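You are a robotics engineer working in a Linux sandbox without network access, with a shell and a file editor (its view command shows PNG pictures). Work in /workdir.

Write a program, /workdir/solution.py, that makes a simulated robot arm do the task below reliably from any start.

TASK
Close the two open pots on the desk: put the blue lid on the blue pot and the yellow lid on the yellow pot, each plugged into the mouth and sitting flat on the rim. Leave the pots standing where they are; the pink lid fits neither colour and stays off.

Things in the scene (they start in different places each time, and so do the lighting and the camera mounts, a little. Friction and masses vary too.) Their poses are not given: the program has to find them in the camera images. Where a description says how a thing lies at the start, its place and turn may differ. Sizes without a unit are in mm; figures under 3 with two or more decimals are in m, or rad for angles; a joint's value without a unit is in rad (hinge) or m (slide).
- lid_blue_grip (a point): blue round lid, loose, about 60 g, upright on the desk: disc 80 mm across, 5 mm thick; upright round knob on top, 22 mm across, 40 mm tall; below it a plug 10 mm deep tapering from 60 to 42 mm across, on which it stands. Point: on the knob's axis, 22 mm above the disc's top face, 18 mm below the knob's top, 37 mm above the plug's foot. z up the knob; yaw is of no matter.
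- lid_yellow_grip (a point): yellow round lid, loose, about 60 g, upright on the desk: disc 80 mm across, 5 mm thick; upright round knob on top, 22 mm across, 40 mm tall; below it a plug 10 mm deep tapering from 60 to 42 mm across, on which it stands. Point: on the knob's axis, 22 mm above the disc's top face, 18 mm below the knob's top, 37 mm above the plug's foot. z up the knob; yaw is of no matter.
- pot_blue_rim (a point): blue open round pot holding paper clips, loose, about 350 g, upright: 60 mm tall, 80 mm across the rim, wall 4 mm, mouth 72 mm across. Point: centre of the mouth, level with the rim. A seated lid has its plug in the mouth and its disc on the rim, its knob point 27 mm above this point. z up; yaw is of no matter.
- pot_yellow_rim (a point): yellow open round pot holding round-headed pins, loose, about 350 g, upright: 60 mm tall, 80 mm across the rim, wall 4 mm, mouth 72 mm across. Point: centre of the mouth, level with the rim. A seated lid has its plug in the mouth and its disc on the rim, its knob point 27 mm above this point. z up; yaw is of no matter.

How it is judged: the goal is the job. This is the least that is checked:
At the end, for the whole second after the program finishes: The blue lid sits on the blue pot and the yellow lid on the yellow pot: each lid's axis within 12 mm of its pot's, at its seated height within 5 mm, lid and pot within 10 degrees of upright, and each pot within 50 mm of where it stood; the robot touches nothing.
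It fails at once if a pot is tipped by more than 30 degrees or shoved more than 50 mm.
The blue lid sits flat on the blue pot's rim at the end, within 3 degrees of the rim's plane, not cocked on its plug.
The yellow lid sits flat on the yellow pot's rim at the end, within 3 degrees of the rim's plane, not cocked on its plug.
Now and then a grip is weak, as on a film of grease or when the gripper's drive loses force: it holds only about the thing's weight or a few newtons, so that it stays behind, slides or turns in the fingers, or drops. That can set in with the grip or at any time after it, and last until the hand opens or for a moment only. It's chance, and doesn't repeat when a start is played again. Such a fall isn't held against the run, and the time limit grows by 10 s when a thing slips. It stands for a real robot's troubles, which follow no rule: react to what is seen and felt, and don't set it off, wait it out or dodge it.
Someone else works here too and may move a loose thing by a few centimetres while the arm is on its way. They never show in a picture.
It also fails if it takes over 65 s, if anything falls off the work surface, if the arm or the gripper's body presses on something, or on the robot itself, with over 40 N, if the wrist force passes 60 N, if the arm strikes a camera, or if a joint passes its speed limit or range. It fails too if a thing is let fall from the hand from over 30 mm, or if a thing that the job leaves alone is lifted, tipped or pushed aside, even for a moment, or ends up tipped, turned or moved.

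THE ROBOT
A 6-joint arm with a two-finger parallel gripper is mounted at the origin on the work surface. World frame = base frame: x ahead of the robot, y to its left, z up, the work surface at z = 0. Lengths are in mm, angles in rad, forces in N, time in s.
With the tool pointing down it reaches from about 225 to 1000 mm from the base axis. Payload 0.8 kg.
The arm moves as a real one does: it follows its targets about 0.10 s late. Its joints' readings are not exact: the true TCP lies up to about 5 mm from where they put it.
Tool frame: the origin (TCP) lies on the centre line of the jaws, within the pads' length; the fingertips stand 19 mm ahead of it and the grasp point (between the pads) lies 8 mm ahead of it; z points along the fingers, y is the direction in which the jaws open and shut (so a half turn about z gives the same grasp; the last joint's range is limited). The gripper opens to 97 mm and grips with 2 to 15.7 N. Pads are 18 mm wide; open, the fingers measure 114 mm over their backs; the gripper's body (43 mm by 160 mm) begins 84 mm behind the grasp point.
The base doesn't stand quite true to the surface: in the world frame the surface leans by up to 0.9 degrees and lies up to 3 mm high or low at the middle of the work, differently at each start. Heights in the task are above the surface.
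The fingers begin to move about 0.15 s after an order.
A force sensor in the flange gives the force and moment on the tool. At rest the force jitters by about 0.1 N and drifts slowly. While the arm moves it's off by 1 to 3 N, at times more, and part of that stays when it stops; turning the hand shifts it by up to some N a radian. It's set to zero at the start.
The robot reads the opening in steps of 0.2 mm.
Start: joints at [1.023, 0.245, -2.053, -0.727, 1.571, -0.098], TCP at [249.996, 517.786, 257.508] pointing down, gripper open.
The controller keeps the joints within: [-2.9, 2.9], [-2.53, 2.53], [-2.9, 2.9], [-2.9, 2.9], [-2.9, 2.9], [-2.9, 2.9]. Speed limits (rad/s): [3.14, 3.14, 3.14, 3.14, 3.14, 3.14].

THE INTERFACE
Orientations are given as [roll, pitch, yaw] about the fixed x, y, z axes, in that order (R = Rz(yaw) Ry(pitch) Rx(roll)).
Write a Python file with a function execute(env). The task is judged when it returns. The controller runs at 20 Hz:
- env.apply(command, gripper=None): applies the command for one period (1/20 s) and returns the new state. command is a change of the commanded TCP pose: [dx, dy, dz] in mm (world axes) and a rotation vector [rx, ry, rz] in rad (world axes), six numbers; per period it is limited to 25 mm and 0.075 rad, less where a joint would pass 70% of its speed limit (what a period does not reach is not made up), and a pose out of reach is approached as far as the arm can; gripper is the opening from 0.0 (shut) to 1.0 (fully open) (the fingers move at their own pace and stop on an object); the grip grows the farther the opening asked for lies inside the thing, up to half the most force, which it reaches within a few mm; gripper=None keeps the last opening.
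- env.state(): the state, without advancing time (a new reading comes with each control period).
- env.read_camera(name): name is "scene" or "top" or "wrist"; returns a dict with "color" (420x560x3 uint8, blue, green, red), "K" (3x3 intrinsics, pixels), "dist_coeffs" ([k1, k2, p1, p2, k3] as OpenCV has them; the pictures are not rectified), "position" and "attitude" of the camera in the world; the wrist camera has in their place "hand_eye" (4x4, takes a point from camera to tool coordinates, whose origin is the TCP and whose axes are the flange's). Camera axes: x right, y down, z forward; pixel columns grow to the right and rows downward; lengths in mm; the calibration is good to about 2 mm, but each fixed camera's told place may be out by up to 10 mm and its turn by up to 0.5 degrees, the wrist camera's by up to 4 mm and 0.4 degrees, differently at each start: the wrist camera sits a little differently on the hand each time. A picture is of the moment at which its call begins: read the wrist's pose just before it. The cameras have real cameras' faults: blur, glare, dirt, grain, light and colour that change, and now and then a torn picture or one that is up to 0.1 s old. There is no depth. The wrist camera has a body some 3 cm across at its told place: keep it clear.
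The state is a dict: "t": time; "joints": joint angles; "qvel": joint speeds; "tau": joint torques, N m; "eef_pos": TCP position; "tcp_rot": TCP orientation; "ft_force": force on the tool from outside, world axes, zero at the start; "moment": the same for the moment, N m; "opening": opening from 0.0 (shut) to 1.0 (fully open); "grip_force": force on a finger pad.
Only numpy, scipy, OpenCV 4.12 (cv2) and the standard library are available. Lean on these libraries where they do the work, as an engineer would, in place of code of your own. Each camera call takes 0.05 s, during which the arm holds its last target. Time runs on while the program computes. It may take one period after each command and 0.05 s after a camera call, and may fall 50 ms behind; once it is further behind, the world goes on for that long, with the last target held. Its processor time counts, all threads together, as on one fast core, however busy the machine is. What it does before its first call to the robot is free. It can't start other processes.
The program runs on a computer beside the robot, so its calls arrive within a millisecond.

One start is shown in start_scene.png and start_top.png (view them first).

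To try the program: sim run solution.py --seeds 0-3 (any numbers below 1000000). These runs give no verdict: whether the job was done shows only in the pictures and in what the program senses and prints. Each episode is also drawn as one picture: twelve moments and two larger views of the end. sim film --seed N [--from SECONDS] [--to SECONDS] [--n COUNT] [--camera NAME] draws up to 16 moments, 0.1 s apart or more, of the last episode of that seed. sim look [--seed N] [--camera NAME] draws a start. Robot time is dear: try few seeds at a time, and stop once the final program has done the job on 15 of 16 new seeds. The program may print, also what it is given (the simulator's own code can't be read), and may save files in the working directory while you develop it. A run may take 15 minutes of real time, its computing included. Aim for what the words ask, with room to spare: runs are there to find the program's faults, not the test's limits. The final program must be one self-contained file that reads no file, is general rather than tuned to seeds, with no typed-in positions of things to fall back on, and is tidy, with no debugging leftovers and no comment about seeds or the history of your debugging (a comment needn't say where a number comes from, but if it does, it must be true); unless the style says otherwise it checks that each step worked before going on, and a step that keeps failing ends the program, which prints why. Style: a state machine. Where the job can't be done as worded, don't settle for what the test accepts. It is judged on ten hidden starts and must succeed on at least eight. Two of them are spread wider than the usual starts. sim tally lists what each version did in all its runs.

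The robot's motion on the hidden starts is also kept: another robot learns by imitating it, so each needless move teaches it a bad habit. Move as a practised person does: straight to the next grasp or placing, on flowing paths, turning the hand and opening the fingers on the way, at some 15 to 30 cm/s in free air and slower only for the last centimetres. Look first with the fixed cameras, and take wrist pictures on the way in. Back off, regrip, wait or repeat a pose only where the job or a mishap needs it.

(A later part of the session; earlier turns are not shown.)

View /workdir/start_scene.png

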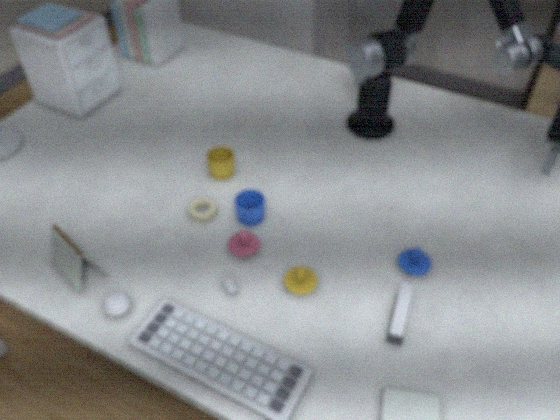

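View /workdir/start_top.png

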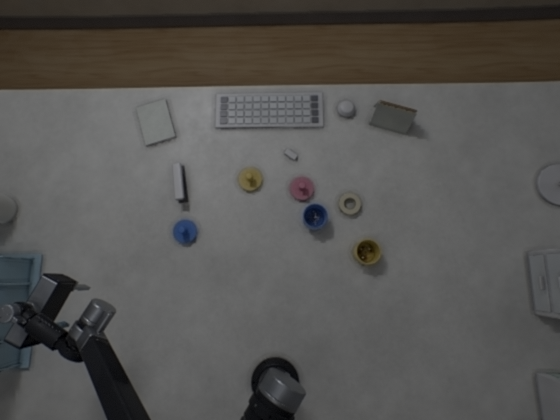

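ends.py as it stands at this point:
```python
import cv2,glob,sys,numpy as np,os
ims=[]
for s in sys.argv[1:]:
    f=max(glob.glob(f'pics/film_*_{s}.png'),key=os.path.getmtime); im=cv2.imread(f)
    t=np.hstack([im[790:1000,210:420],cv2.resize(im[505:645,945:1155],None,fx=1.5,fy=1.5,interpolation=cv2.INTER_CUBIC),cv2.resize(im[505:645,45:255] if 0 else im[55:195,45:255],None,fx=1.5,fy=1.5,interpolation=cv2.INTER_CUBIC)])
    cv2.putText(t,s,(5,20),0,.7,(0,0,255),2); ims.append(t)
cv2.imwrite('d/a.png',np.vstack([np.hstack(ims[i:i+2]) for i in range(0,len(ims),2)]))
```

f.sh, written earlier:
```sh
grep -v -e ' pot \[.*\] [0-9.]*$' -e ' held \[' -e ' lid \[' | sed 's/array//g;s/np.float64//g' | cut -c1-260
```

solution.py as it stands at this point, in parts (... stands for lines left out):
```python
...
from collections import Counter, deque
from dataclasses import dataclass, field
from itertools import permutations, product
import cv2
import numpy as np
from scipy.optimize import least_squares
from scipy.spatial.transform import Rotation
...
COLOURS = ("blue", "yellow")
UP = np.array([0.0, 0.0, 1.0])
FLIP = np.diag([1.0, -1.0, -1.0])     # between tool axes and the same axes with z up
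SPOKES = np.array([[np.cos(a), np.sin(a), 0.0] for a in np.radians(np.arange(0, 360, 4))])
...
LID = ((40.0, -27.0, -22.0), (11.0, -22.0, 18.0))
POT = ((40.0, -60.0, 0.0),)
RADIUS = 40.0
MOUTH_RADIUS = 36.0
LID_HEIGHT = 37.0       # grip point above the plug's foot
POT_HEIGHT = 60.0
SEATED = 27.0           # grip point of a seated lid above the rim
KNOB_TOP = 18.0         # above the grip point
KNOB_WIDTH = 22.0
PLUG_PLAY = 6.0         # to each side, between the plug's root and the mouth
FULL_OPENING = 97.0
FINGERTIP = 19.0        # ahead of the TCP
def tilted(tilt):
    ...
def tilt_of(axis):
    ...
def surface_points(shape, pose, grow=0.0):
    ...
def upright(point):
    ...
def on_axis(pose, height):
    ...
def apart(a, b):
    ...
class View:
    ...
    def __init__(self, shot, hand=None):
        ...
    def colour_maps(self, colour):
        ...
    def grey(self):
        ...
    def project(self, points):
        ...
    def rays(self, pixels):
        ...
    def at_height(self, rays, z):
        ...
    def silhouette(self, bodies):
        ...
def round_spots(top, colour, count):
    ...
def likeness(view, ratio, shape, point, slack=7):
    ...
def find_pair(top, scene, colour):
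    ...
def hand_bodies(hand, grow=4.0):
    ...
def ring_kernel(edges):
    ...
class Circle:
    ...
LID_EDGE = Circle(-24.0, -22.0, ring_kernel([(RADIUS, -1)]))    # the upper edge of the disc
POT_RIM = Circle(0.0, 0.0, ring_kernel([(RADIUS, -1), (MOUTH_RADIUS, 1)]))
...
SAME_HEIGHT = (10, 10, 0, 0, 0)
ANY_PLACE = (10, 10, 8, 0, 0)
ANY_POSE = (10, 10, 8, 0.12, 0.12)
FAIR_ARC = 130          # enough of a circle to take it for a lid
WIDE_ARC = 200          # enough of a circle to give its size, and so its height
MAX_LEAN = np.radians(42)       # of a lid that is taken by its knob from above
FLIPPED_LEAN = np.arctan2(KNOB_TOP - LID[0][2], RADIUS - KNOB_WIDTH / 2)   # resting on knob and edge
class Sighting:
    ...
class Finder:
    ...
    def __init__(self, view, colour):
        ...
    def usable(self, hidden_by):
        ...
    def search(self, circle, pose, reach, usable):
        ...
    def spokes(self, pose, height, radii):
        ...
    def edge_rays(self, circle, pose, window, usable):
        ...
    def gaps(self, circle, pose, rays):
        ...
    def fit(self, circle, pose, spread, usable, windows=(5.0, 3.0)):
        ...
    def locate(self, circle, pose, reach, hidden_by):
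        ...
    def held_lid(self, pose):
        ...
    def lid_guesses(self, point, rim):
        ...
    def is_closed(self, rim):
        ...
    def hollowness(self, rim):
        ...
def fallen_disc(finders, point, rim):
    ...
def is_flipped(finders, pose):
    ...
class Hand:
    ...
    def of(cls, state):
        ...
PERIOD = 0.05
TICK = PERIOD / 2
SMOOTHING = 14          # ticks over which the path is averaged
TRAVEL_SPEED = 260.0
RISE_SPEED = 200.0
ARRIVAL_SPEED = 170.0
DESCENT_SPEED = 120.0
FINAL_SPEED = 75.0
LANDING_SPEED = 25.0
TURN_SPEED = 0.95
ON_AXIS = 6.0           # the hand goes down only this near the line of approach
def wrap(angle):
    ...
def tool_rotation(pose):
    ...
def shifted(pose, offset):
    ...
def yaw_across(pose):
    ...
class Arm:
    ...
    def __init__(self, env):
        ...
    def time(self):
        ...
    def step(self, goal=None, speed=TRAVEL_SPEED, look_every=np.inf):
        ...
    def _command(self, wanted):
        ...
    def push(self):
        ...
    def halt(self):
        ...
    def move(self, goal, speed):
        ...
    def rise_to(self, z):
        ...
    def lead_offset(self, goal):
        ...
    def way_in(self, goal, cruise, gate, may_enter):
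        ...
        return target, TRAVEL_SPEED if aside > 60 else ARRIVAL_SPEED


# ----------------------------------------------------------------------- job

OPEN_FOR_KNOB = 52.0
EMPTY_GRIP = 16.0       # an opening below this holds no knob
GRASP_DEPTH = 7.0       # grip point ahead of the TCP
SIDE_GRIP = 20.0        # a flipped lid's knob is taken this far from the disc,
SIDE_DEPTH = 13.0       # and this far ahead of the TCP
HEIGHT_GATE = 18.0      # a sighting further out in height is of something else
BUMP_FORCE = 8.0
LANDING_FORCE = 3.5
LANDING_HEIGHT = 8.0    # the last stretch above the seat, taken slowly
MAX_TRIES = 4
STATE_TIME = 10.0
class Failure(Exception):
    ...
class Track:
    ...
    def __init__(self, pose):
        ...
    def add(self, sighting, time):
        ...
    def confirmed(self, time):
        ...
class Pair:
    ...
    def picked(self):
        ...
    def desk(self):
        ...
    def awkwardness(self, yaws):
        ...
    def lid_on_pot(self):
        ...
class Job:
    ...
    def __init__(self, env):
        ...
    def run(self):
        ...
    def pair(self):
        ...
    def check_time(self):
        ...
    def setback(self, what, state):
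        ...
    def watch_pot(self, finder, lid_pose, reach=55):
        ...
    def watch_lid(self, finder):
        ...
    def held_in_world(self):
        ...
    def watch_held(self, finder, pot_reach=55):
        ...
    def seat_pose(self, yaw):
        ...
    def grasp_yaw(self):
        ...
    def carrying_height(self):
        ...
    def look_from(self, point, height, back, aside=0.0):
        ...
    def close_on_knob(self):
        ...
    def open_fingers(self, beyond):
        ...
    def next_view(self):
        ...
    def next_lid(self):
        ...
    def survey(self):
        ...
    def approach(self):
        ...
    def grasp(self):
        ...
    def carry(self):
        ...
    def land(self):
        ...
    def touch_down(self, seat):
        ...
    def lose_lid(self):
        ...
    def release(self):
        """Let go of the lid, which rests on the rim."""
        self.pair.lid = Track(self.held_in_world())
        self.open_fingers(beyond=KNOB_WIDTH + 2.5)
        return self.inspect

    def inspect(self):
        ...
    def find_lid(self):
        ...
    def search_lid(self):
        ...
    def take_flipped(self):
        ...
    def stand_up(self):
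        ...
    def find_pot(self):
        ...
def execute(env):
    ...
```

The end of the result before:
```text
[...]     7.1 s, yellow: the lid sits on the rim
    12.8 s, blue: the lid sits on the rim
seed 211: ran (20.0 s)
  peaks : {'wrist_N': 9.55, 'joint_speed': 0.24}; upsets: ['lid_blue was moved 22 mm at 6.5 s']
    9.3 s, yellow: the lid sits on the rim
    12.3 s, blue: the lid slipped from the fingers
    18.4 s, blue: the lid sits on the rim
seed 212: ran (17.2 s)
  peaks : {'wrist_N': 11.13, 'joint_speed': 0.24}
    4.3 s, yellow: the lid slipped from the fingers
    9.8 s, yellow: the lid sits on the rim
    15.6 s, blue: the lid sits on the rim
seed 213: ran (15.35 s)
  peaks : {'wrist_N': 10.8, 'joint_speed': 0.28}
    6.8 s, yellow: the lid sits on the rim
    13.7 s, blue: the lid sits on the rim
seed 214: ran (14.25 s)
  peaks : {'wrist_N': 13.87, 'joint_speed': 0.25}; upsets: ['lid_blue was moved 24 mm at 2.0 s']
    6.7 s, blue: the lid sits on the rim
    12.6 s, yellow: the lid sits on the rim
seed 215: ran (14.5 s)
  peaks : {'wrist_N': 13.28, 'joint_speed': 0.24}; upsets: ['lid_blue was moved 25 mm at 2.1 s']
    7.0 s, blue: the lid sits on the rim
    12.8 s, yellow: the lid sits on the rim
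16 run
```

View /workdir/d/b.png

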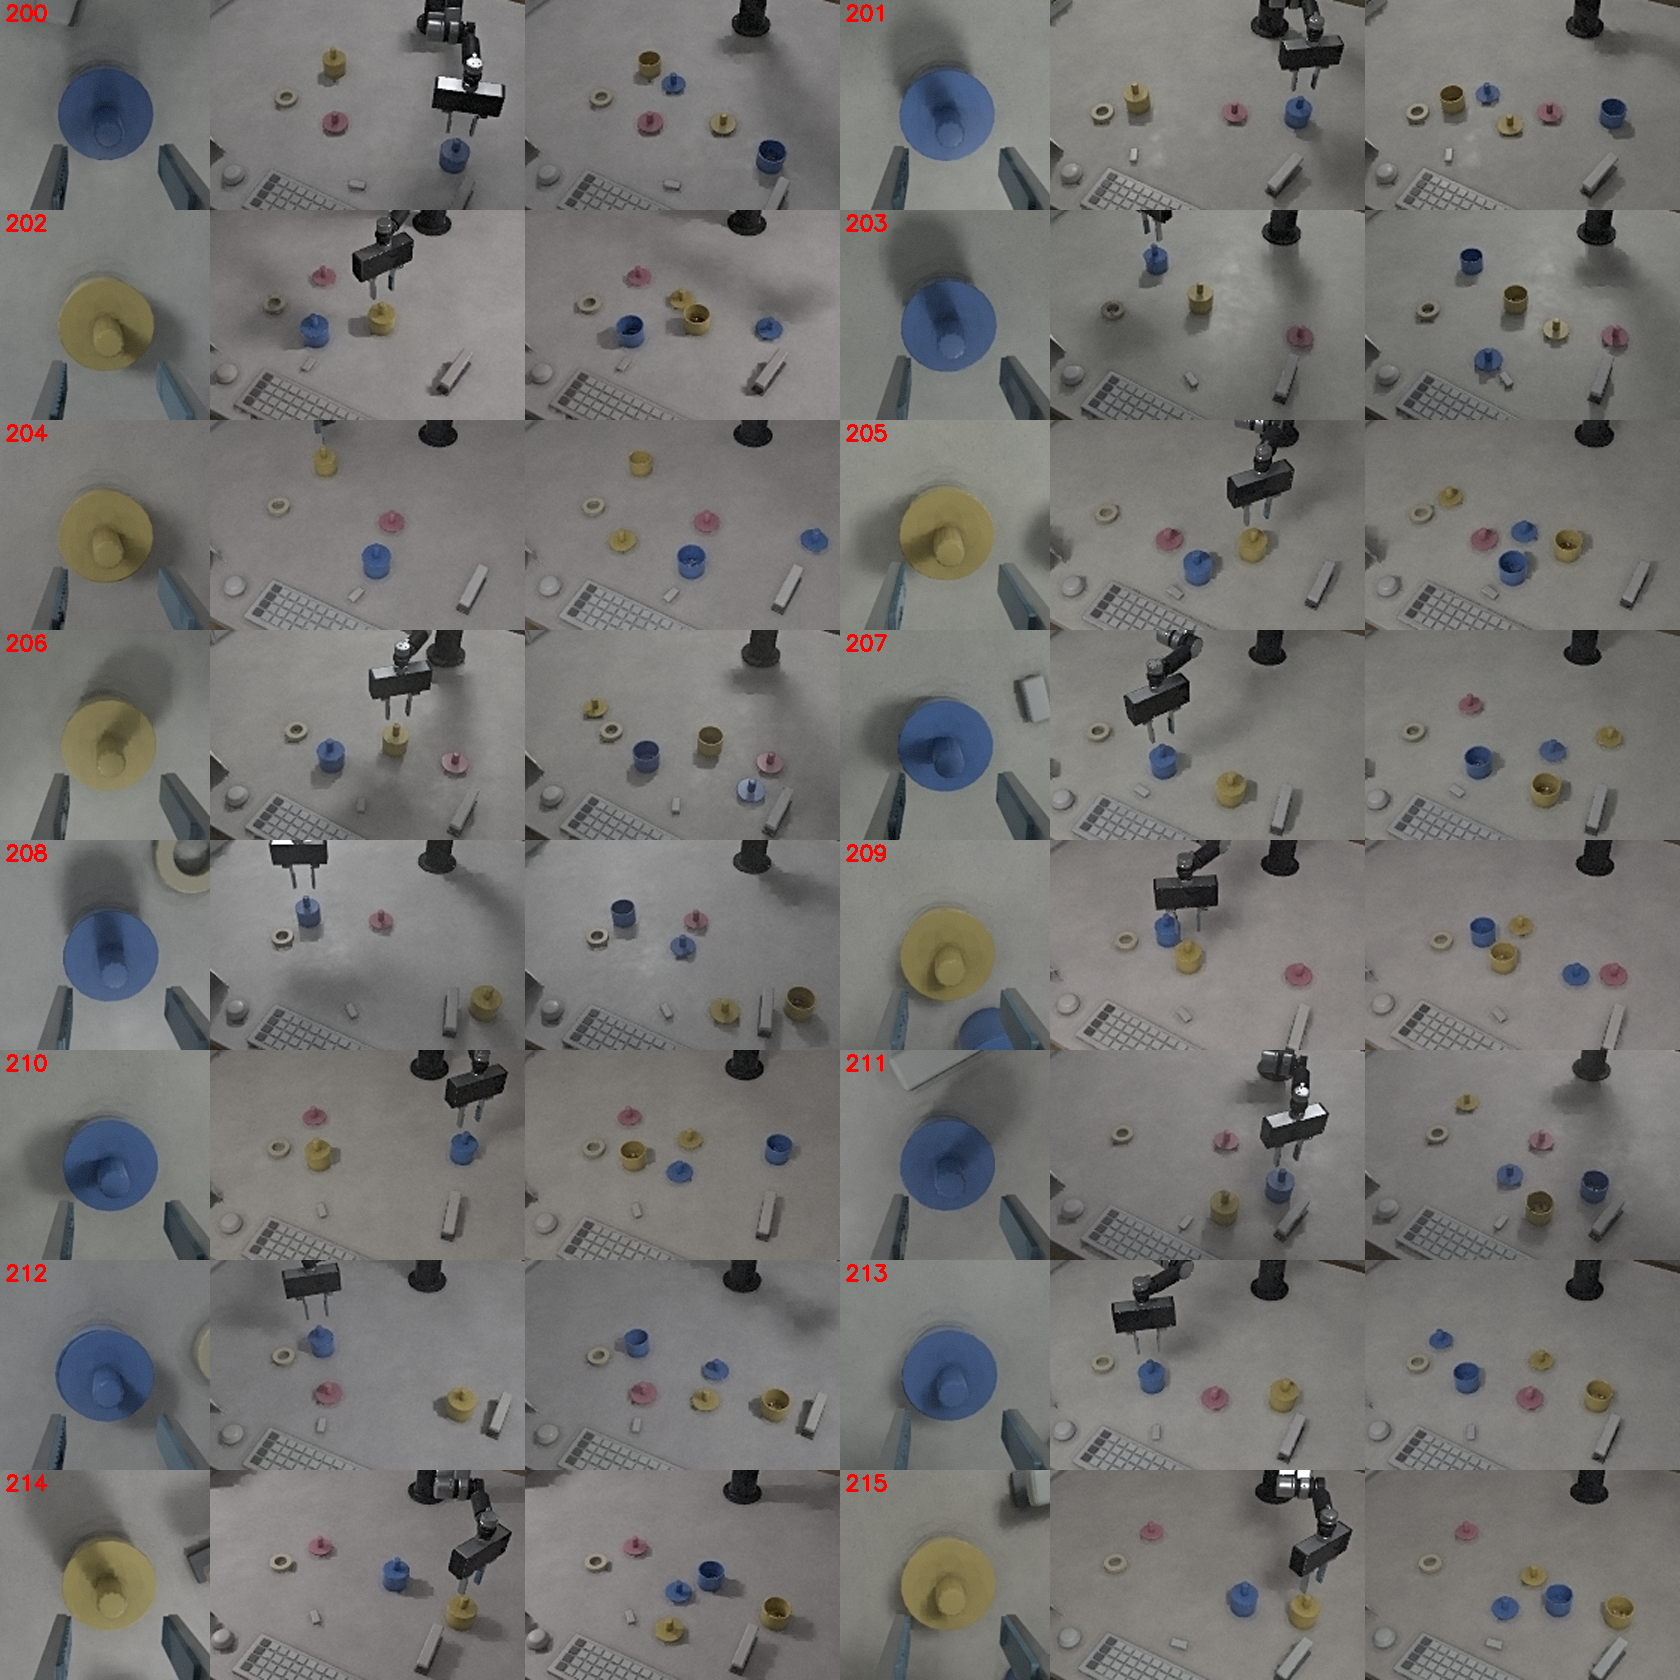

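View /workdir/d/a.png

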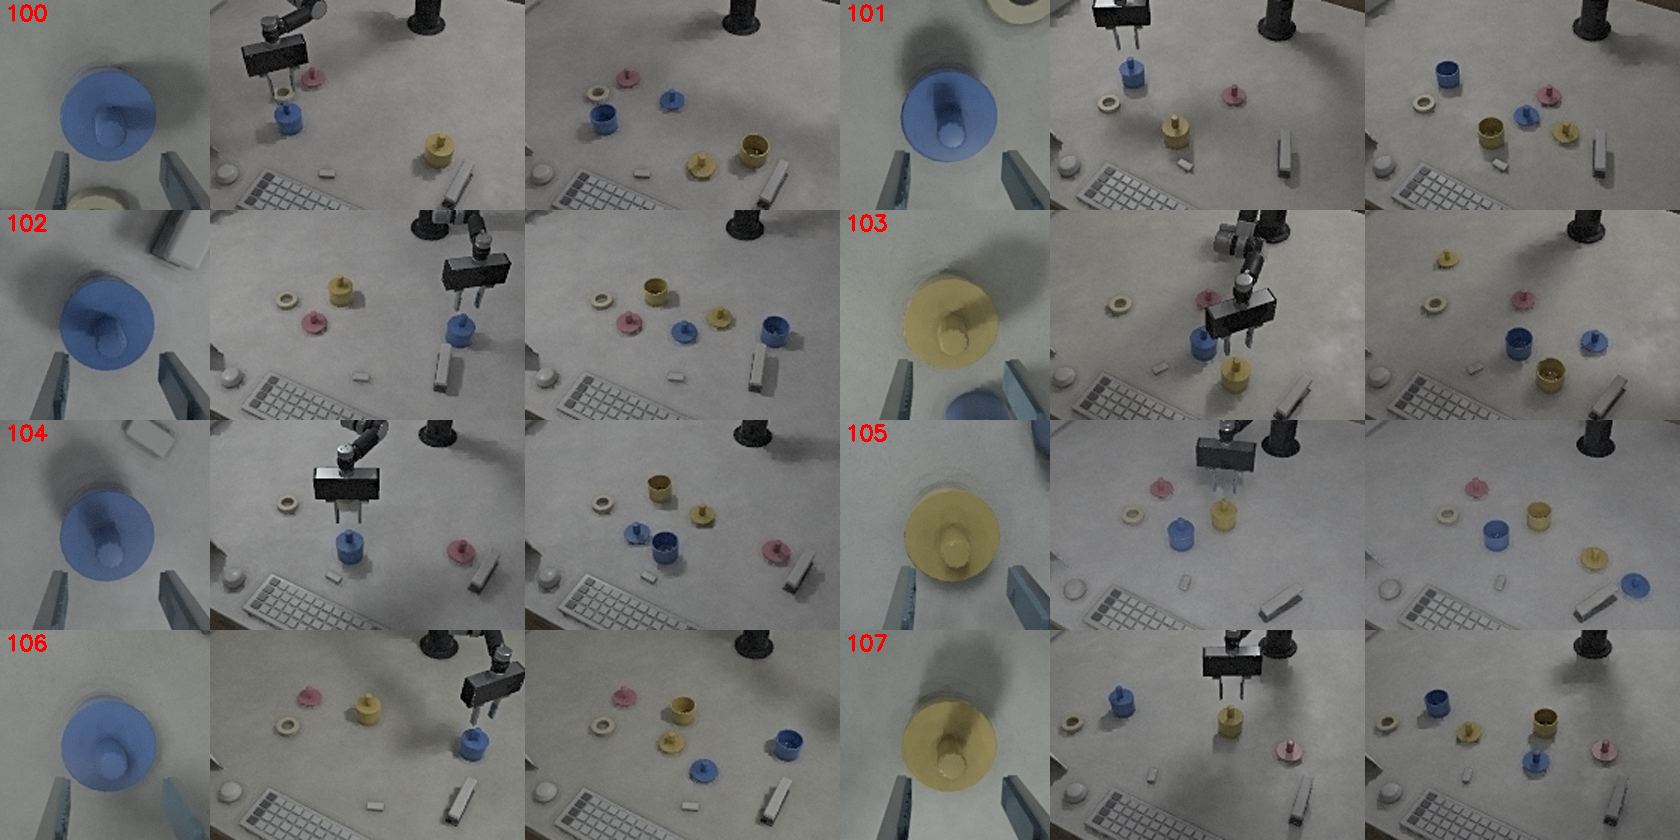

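```bash
cd /workdir; sim film --seed 200 --from 13.8 --to 18.3 --n 16 --camera wrist; sim tally | tail -30
```

```text
picture: /workdir/pics/part_2_200.png
version 1, probe.py: 12 runs, on seeds 0-11; peak wrist force 0 N, highest fall 0 mm, largest shift of a thing to be left alone 0 mm
version 2, probe.py: 12 runs, on seeds 0-11; peak wrist force 0 N, highest fall 0 mm, largest shift of a thing to be left alone 0 mm
version 3, dev.py: 2 runs, on seeds 0-1; peak wrist force 16 N, highest fall 0 mm, largest shift of a thing to be left alone 0 mm
version 4, dev.py: 2 runs, on seeds 0,2; peak wrist force 13 N, highest fall 0 mm, largest shift of a thing to be left alone 0 mm
version 5, drop.py: 2 runs, on seeds 3-4; peak wrist force 22 N, highest fall 33 mm, largest shift of a thing to be left alone 23 mm
version 6, drop.py: 3 runs, on seeds 3-5; peak wrist force 2 N, highest fall 32 mm, largest shift of a thing to be left alone 0 mm
version 7, dev.py: 8 runs, on seeds 10-17; peak wrist force 14 N, highest fall 0 mm, largest shift of a thing to be left alone 0 mm
version 8, drop.py: 2 runs, on seeds 3,5; peak wrist force 13 N, highest fall 75 mm, largest shift of a thing to be left alone 0 mm
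version 9, drop.py: 2 runs, on seeds 3-4; peak wrist force 22 N, highest fall 33 mm, largest shift of a thing to be left alone 5 mm
version 10, drop.py: 2 runs, on seeds 6-7; peak wrist force 15 N, highest fall 33 mm, largest shift of a thing to be left alone 0 mm
version 11, solution.py: 8 runs, on seeds 100-107; peak wrist force 15 N, highest fall 0 mm, largest shift of a thing to be left alone 0 mm
version 12, solution.py as it stands: 16 runs, on seeds 200-215; peak wrist force 15 N, highest fall 49 mm, largest shift of a thing to be left alone 6 mm
```

View /workdir/pics/part_2_200.png

```bash
cd /workdir; sim film --seed 200 --from 8.6 --to 14.6 --n 16 --camera wrist
```

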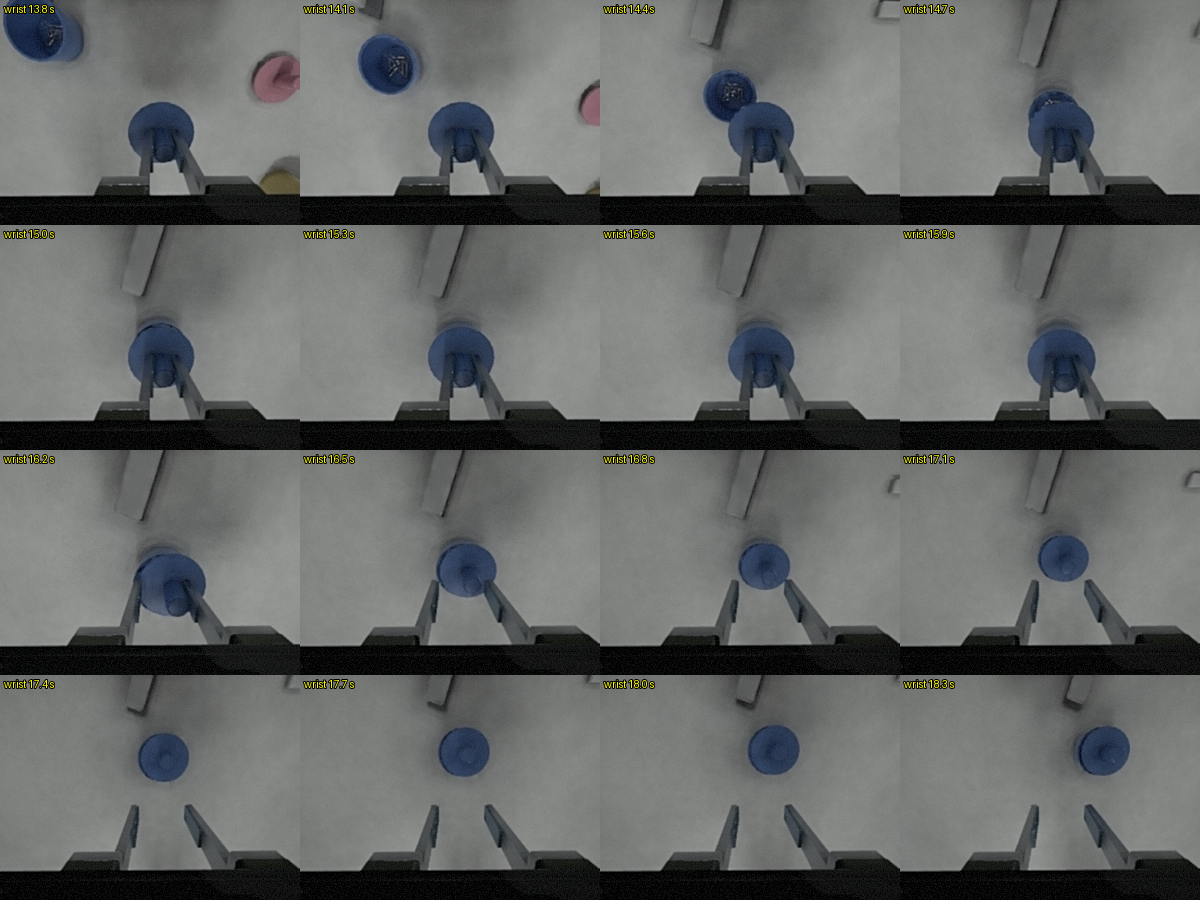

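```text
picture: /workdir/pics/part_3_200.png
```

```bash
cd /workdir; for a in "200 9.0 10.5" "208 3.5 5.0" "211 11.5 13.0" "212 3.5 5.0"; do set -- $a; sim film --seed $1 --from $2 --to $3 --n 8 --camera wrist; done > d/p.txt; python3 - <<'E'
import cv2,numpy as np
f=[l.split()[-1] for l in open('d/p.txt')]; cv2.imwrite('d/a.png',np.vstack([cv2.imread(x) for x in f]))
import glob,os,subprocess
# what differs between start and end in the top view, apart from arm and lids
rows=[]
for s,T in ((200,27.1),(208,17.7),(211,19.9),(212,17.1)):
    p=subprocess.run(f'sim film --seed {s} --from 0 --to {T} --n 2 --camera scene',shell=True,capture_output=True,text=True).stdout.split()[-1]
    im=cv2.imread(p); print(im.shape); rows.append(im)
cv2.imwrite('d/b.png',np.vstack(rows))
E
```

View /workdir/d/a.png

```text
(450, 1200, 3)
(450, 1200, 3)
(450, 1200, 3)
(450, 1200, 3)
```

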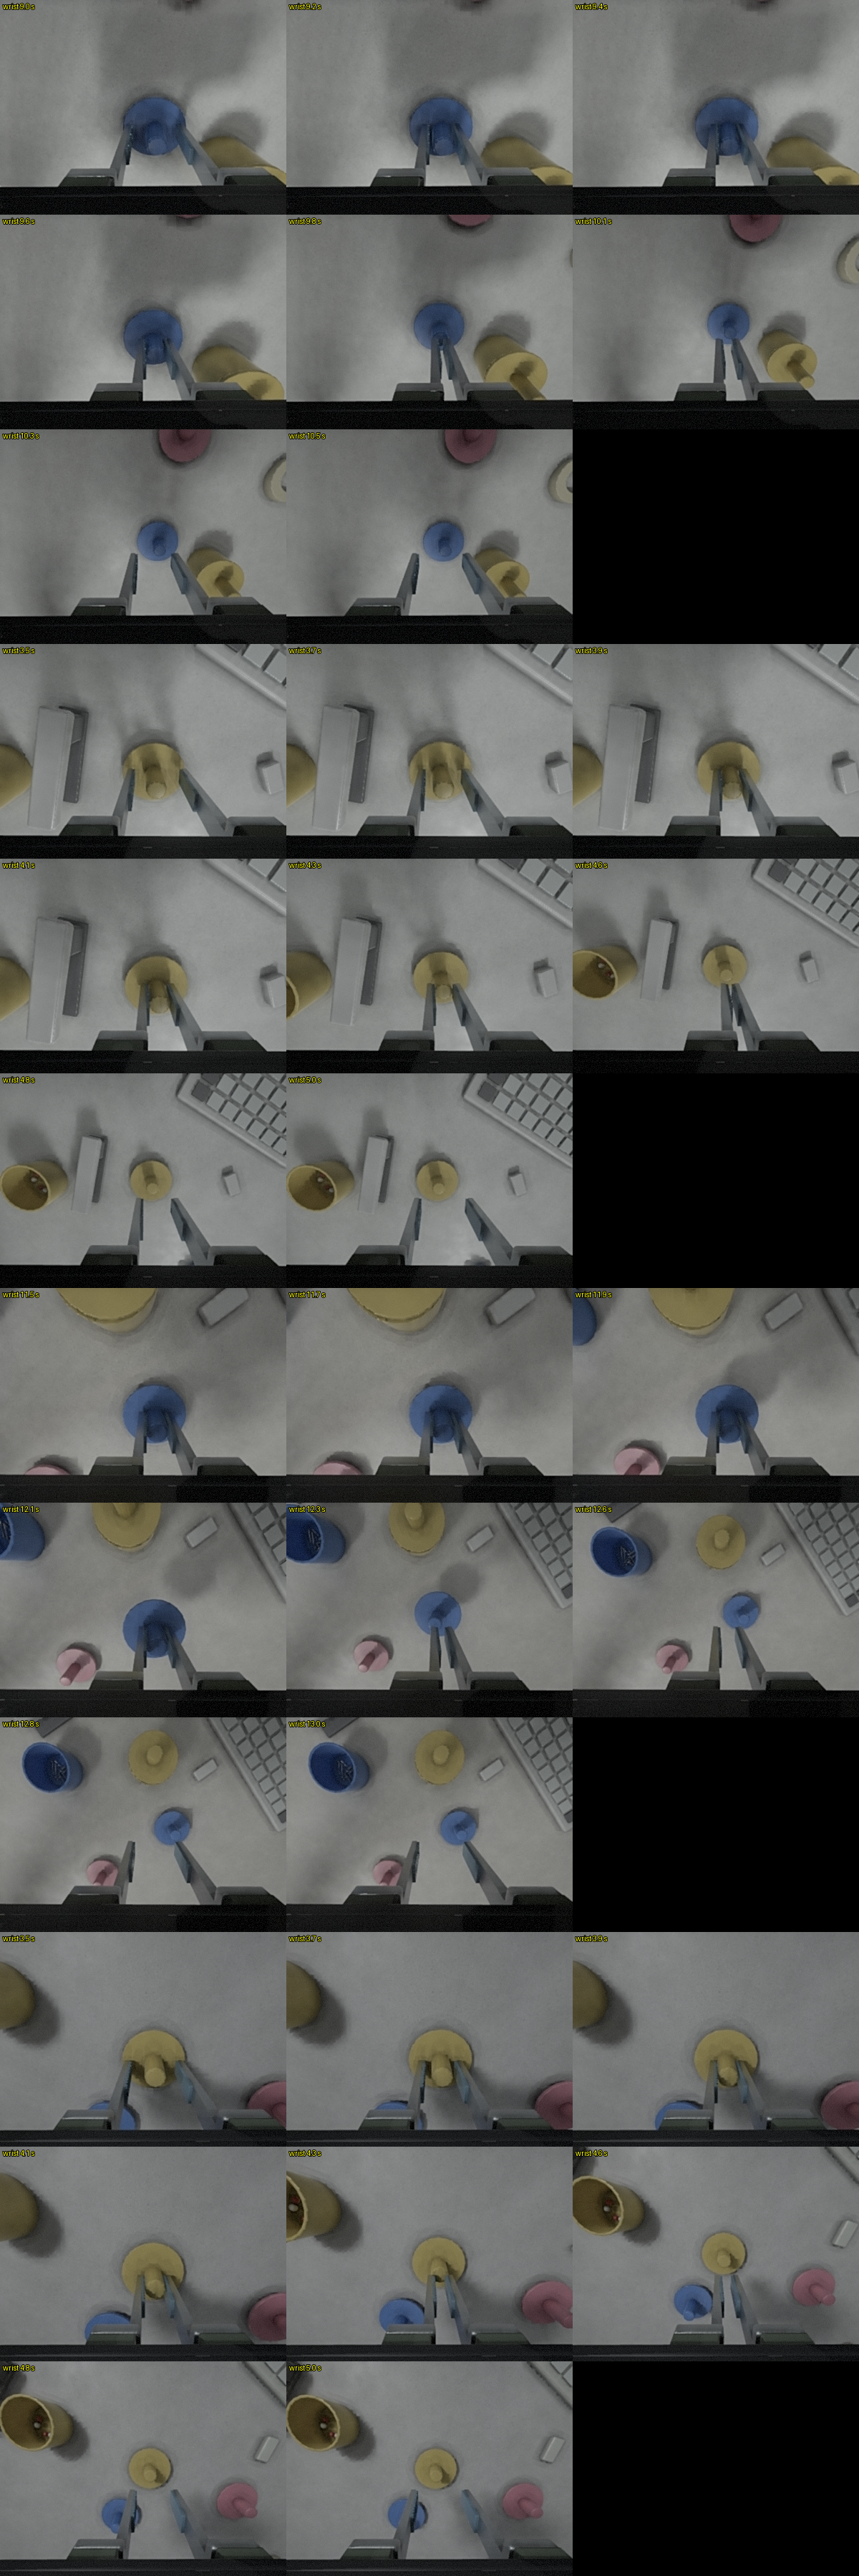

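```bash
cd /workdir; python3 - <<'E'
import cv2,numpy as np,glob,os
ims=[]
im=cv2.imread('d/b.png')
for i in range(4):
    a,b=im[450*i:450*i+450,:600],im[450*i:450*i+450,600:]
    ims.append(cv2.convertScaleAbs(cv2.GaussianBlur(cv2.absdiff(cv2.GaussianBlur(a,(0,0),1),cv2.GaussianBlur(b,(0,0),1)),(0,0),.5),alpha=5)); ims.append(b)
cv2.imwrite('d/c.png',np.vstack([np.hstack(ims[:4]),np.hstack(ims[4:])]))
s=open('solution.py').read()
a='''        """Let go of the lid, which rests on the rim."""
        self.pair.lid = Track(self.held_in_world())
'''
assert a in s
s=s.replace(a,'''        """Let go of the lid, which rests on the rim.  If its knob has slid up between the fingers,
        their tips first come off the disc, which they would drag along as they open."""
        arm = self.arm
        self.pair.lid = Track(self.held_in_world())
        if arm.hand.position[2] < self.seat_pose(arm.lead[5])[2] - 4:
            arm.move(shifted(arm.lead, UP * 6), FINAL_SPEED)
''')
open('solution.py','w').write(s)
E
cat > hook3.py <<'E'


# development only: a weak grip during landing
_step = Arm.step; _land = Job.land
def land(self):
    global LANDING_FORCE, BUMP_FORCE
    Arm.weak = True; LANDING_FORCE = 7.5
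    r = _land(self); Arm.weak = False
    print("sunk", self.arm.hand.position[2] - self.seat_pose(self.arm.lead[5])[2], self.arm.state["grip_force"], r.__name__)
    return r
def step(self, *a, **k):
    keep = self.opening
    if getattr(Arm, "weak", False): self.opening = 21.6
    r = _step(self, *a, **k); self.opening = keep
    return r
Arm.step = step; Job.land = land
E
cat solution.py hook3.py > drop.py; sim run drop.py --seeds 200,212 | grep -v -e printed -e drawn; sim tally | tail -1; python3 ends.py 200 212
```

View /workdir/d/c.png

```text
seed 200: ran (14.9 s)
  peaks (forces smoothed over 0.04 s; joint_speed as a share of its limit): {'wrist_N': 14.07, 'joint_speed': 0.28}
    sunk -0.10007548441244296 7.842446118593216 release
    7.3 s, yellow: the lid sits on the rim
    sunk 0.4512293691885674 7.836733013391495 release
    13.2 s, blue: the lid sits on the rim
seed 212: ran (14.35 s)
  peaks (forces smoothed over 0.04 s; joint_speed as a share of its limit): {'wrist_N': 12.54, 'joint_speed': 0.24}
    sunk 1.3131441128134753 7.808278352022171 release
    6.9 s, yellow: the lid sits on the rim
    sunk 2.3938068211398758 7.821056296656934 release
    12.7 s, blue: the lid sits on the rim
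2 run
The program as it stands hasn't run.
```

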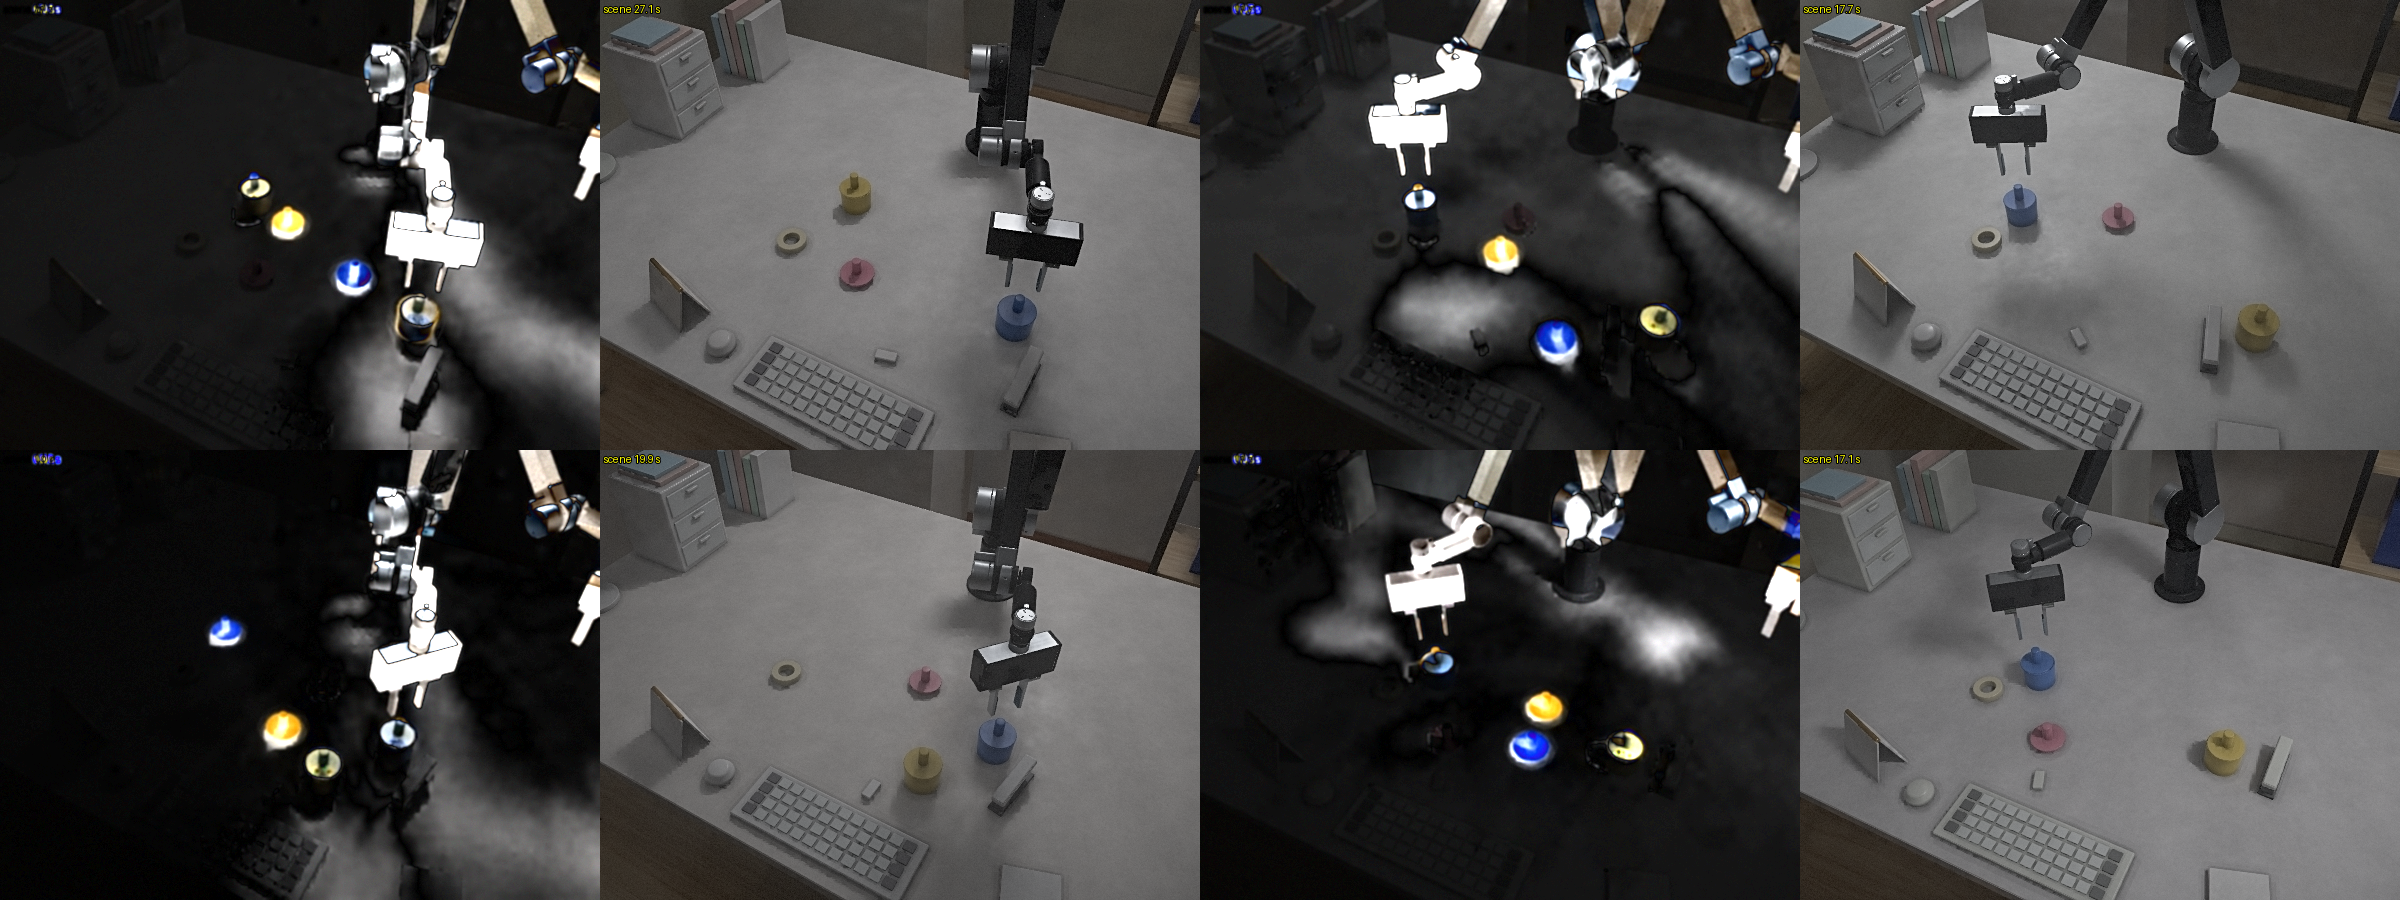

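```bash
cd /workdir; sed -i 's/if getattr(Arm, "weak", False): self.opening = 21.6/if getattr(Arm, "weak", False) and self.hand.position[2] < Arm.z + 9: self.opening = 22.6/; s/Arm.weak = True; LANDING_FORCE = 7.5/Arm.weak = True; Arm.z = self.seat_pose(self.arm.lead[5])[2]/' hook3.py; cat solution.py hook3.py > drop.py; sim run drop.py --seeds 200 | grep -v -e printed -e drawn; sim tally | tail -2
```

```text
seed 200: ran (16.2 s)
  peaks (forces smoothed over 0.04 s; joint_speed as a share of its limit): {'wrist_N': 13.73, 'joint_speed': 0.28}
    sunk -5.794024658646492 5.297196960600559 release
    7.9 s, yellow: the lid sits on the rim
    sunk -4.970489558778183 5.172604653125745 release
    14.6 s, blue: the lid sits on the rim
1 run
version 14, drop.py: 1 runs, on seeds 200; peak wrist force 14 N, highest fall 2 mm, largest shift of a thing to be left alone 0 mm
The program as it stands hasn't run.
```

```bash
cd /workdir; sed -i 's/^GRASP_DEPTH = 7.0 /GRASP_DEPTH = 9.0 /; s/self.seat_pose(arm.lead\[5\])\[2\] - 4:/self.seat_pose(arm.lead[5])[2] - 3:/' solution.py; grep -n -e 'GRASP_DEPTH =' -e '\[2\] - 3:' -e DBG -e 'print(' -e 'open(' solution.py; sim run solution.py --seeds 300-315 > d/final.txt; grep -v -e printed -e drawn d/final.txt | sed 's/(forces.*limit)//'; sim tally | tail -1; python3 ends.py $(seq 300 315)
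```

View /workdir/d/a.png

```text
522:GRASP_DEPTH = 9.0       # grip point ahead of the TCP
625:        print(f"{self.arm.time:.1f} s, {pair.colour}: {what}")
739:        print(f"{self.arm.time:.1f} s, {self.pair.colour}: the lid sits on the rim")
862:        if arm.hand.position[2] < self.seat_pose(arm.lead[5])[2] - 3:
991:        print(f"Stopped: {failure}")
seed 300: ran (16.95 s)
  peaks : {'wrist_N': 12.1, 'joint_speed': 0.27}; upsets: ['lid_blue was moved 15 mm at 2.4 s']
    4.2 s, yellow: the lid slipped from the fingers
    9.8 s, yellow: the lid sits on the rim
    15.3 s, blue: the lid sits on the rim
seed 301: ran (15.2 s)
  peaks : {'wrist_N': 14.59, 'joint_speed': 0.26}; upsets: ['lid_blue was moved 23 mm at 1.6 s']
    7.6 s, blue: the lid sits on the rim
    13.6 s, yellow: the lid sits on the rim
seed 302: ran (12.7 s)
  peaks : {'wrist_N': 14.87, 'joint_speed': 0.3}; upsets: ['lid_blue was moved 35 mm at 0.8 s']
    6.2 s, blue: the lid sits on the rim
    11.1 s, yellow: the lid sits on the rim
seed 303: ran (15.1 s)
  peaks : {'wrist_N': 14.16, 'joint_speed': 0.21}
    7.0 s, blue: the lid sits on the rim
    13.4 s, yellow: the lid sits on the rim
seed 304: ran (16.25 s)
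  peaks : {'wrist_N': 12.04, 'joint_speed': 0.25}
    8.2 s, yellow: the lid sits on the rim
    14.8 s, blue: the lid sits on the rim
seed 305: ran (16.15 s)
  peaks : {'wrist_N': 12.03, 'joint_speed': 0.24}; upsets: ['lid_blue was moved 32 mm at 2.2 s']
    8.0 s, yellow: the lid sits on the rim
    14.5 s, blue: the lid sits on the rim
seed 306: ran (16.65 s)
  peaks : {'wrist_N': 17.06, 'joint_speed': 0.25}; upsets: ['lid_blue was moved 31 mm at 2.6 s']
    8.4 s, blue: the lid sits on the rim
    15.2 s, yellow: the lid sits on the rim
seed 307: ran (15.55 s)
  peaks : {'wrist_N': 12.94, 'joint_speed': 0.24}
    7.7 s, yellow: the lid sits on the rim
    13.9 s, blue: the lid sits on the rim
seed 308: ran (13.6 s)
  peaks : {'wrist_N': 11.72, 'joint_speed': 0.25}; upsets: ['lid_blue was moved 21 mm at 0.6 s']
    6.5 s, blue: the lid sits on the rim
    11.9 s, yellow: the lid sits on the rim
seed 309: ran (14.35 s)
  peaks : {'wrist_N': 12.41, 'joint_speed': 0.26}
    7.5 s, blue: the lid sits on the rim
    12.7 s, yellow: the lid sits on the rim
seed 310: ran (14.6 s)
  peaks : {'wrist_N': 10.53, 'joint_speed': 0.23}
    6.9 s, yellow: the lid sits on the rim
    12.9 s, blue: the lid sits on the rim
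seed 311: ran (13.9 s)
  peaks : {'wrist_N': 11.84, 'joint_speed': 0.21}
    6.3 s, yellow: the lid sits on the rim
    12.2 s, blue: the lid sits on the rim
seed 312: ran (13.65 s)
  peaks : {'wrist_N': 12.95, 'joint_speed': 0.27}; upsets: ['lid_blue was moved 31 mm at 1.8 s']
    6.8 s, blue: the lid sits on the rim
    12.0 s, yellow: the lid sits on the rim
seed 313: ran (16.25 s)
  peaks : {'wrist_N': 13.19, 'joint_speed': 0.22}; upsets: ['lid_blue was moved 16 mm at 1.5 s']
    7.0 s, blue: the lid sits on the rim
    14.6 s, yellow: the lid sits on the rim
seed 314: ran (16.4 s)
  peaks : {'wrist_N': 12.19, 'joint_speed': 0.24}; upsets: ['lid_blue was moved 18 mm at 1.7 s']
    6.8 s, blue: the lid sits on the rim
    14.8 s, yellow: the lid sits on the rim
seed 315: ran (15.05 s)
  peaks : {'wrist_N': 13.74, 'joint_speed': 0.26}
    7.2 s, blue: the lid sits on the rim
    13.4 s, yellow: the lid sits on the rim
16 run
version 15, solution.py as it stands: 16 runs, on seeds 300-315; peak wrist force 17 N, highest fall 2 mm, largest shift of a thing to be left alone 0 mm
```

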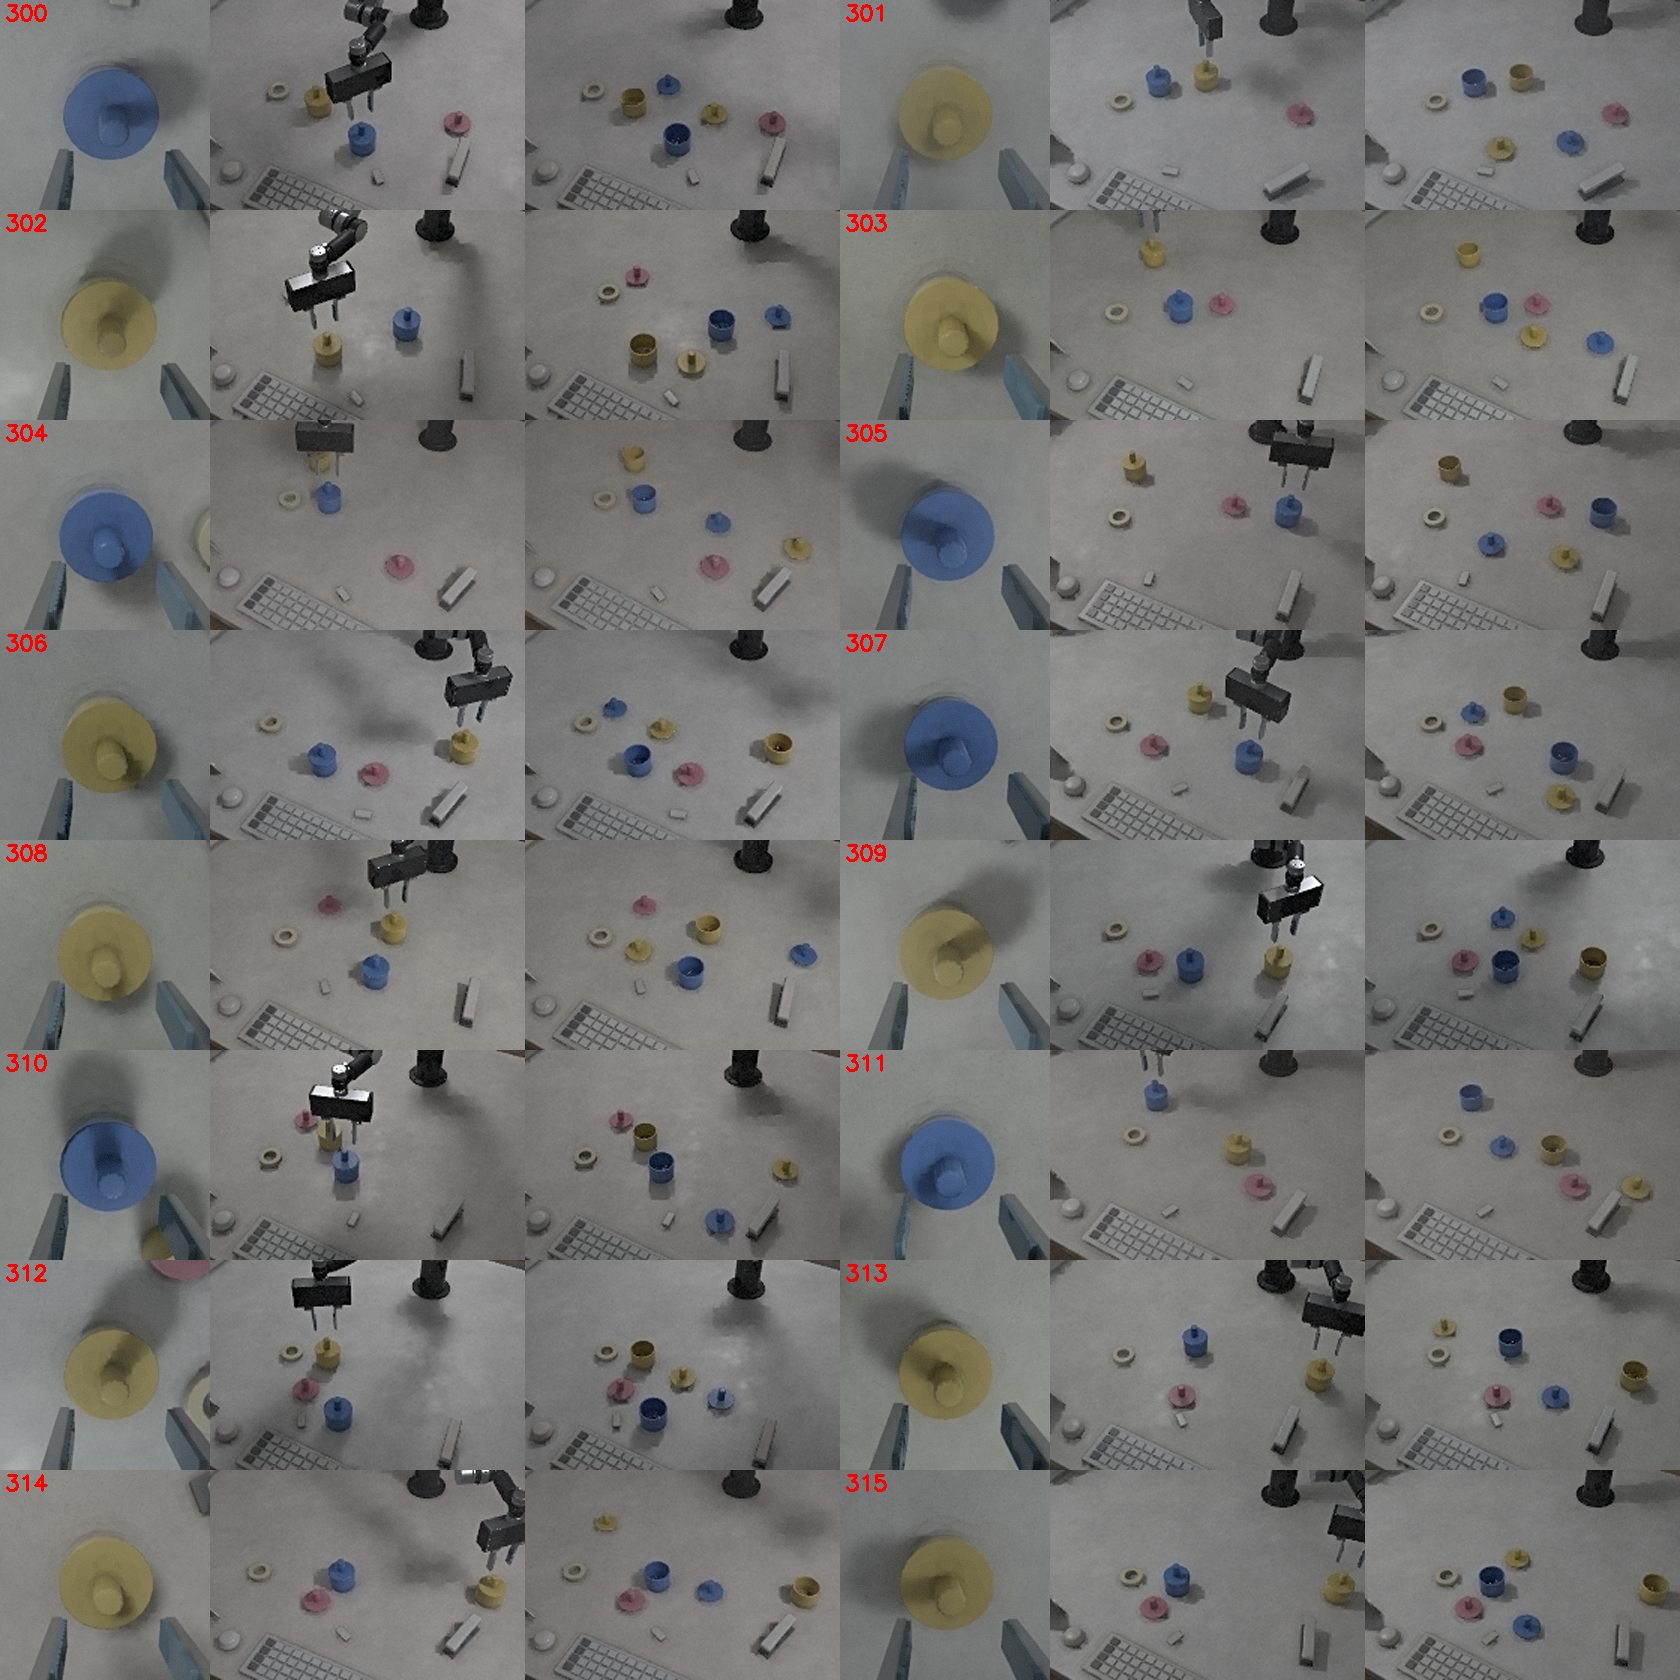

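```bash
cd /workdir; rm -rf d __pycache__ probe.py m.py m2.py t1.py t2.py t3.py z.py z2.py s2.py st.py lg.py show.py ends.py f.sh hook*.py rec.py dev.py drop.py vision.py control.py; ls; sim tally | tail -1
```

```text
pics
solution.py
start_scene.png
start_top.png
version 15, solution.py as it stands: 16 runs, on seeds 300-315; peak wrist force 17 N, highest fall 2 mm, largest shift of a thing to be left alone 0 mm
```

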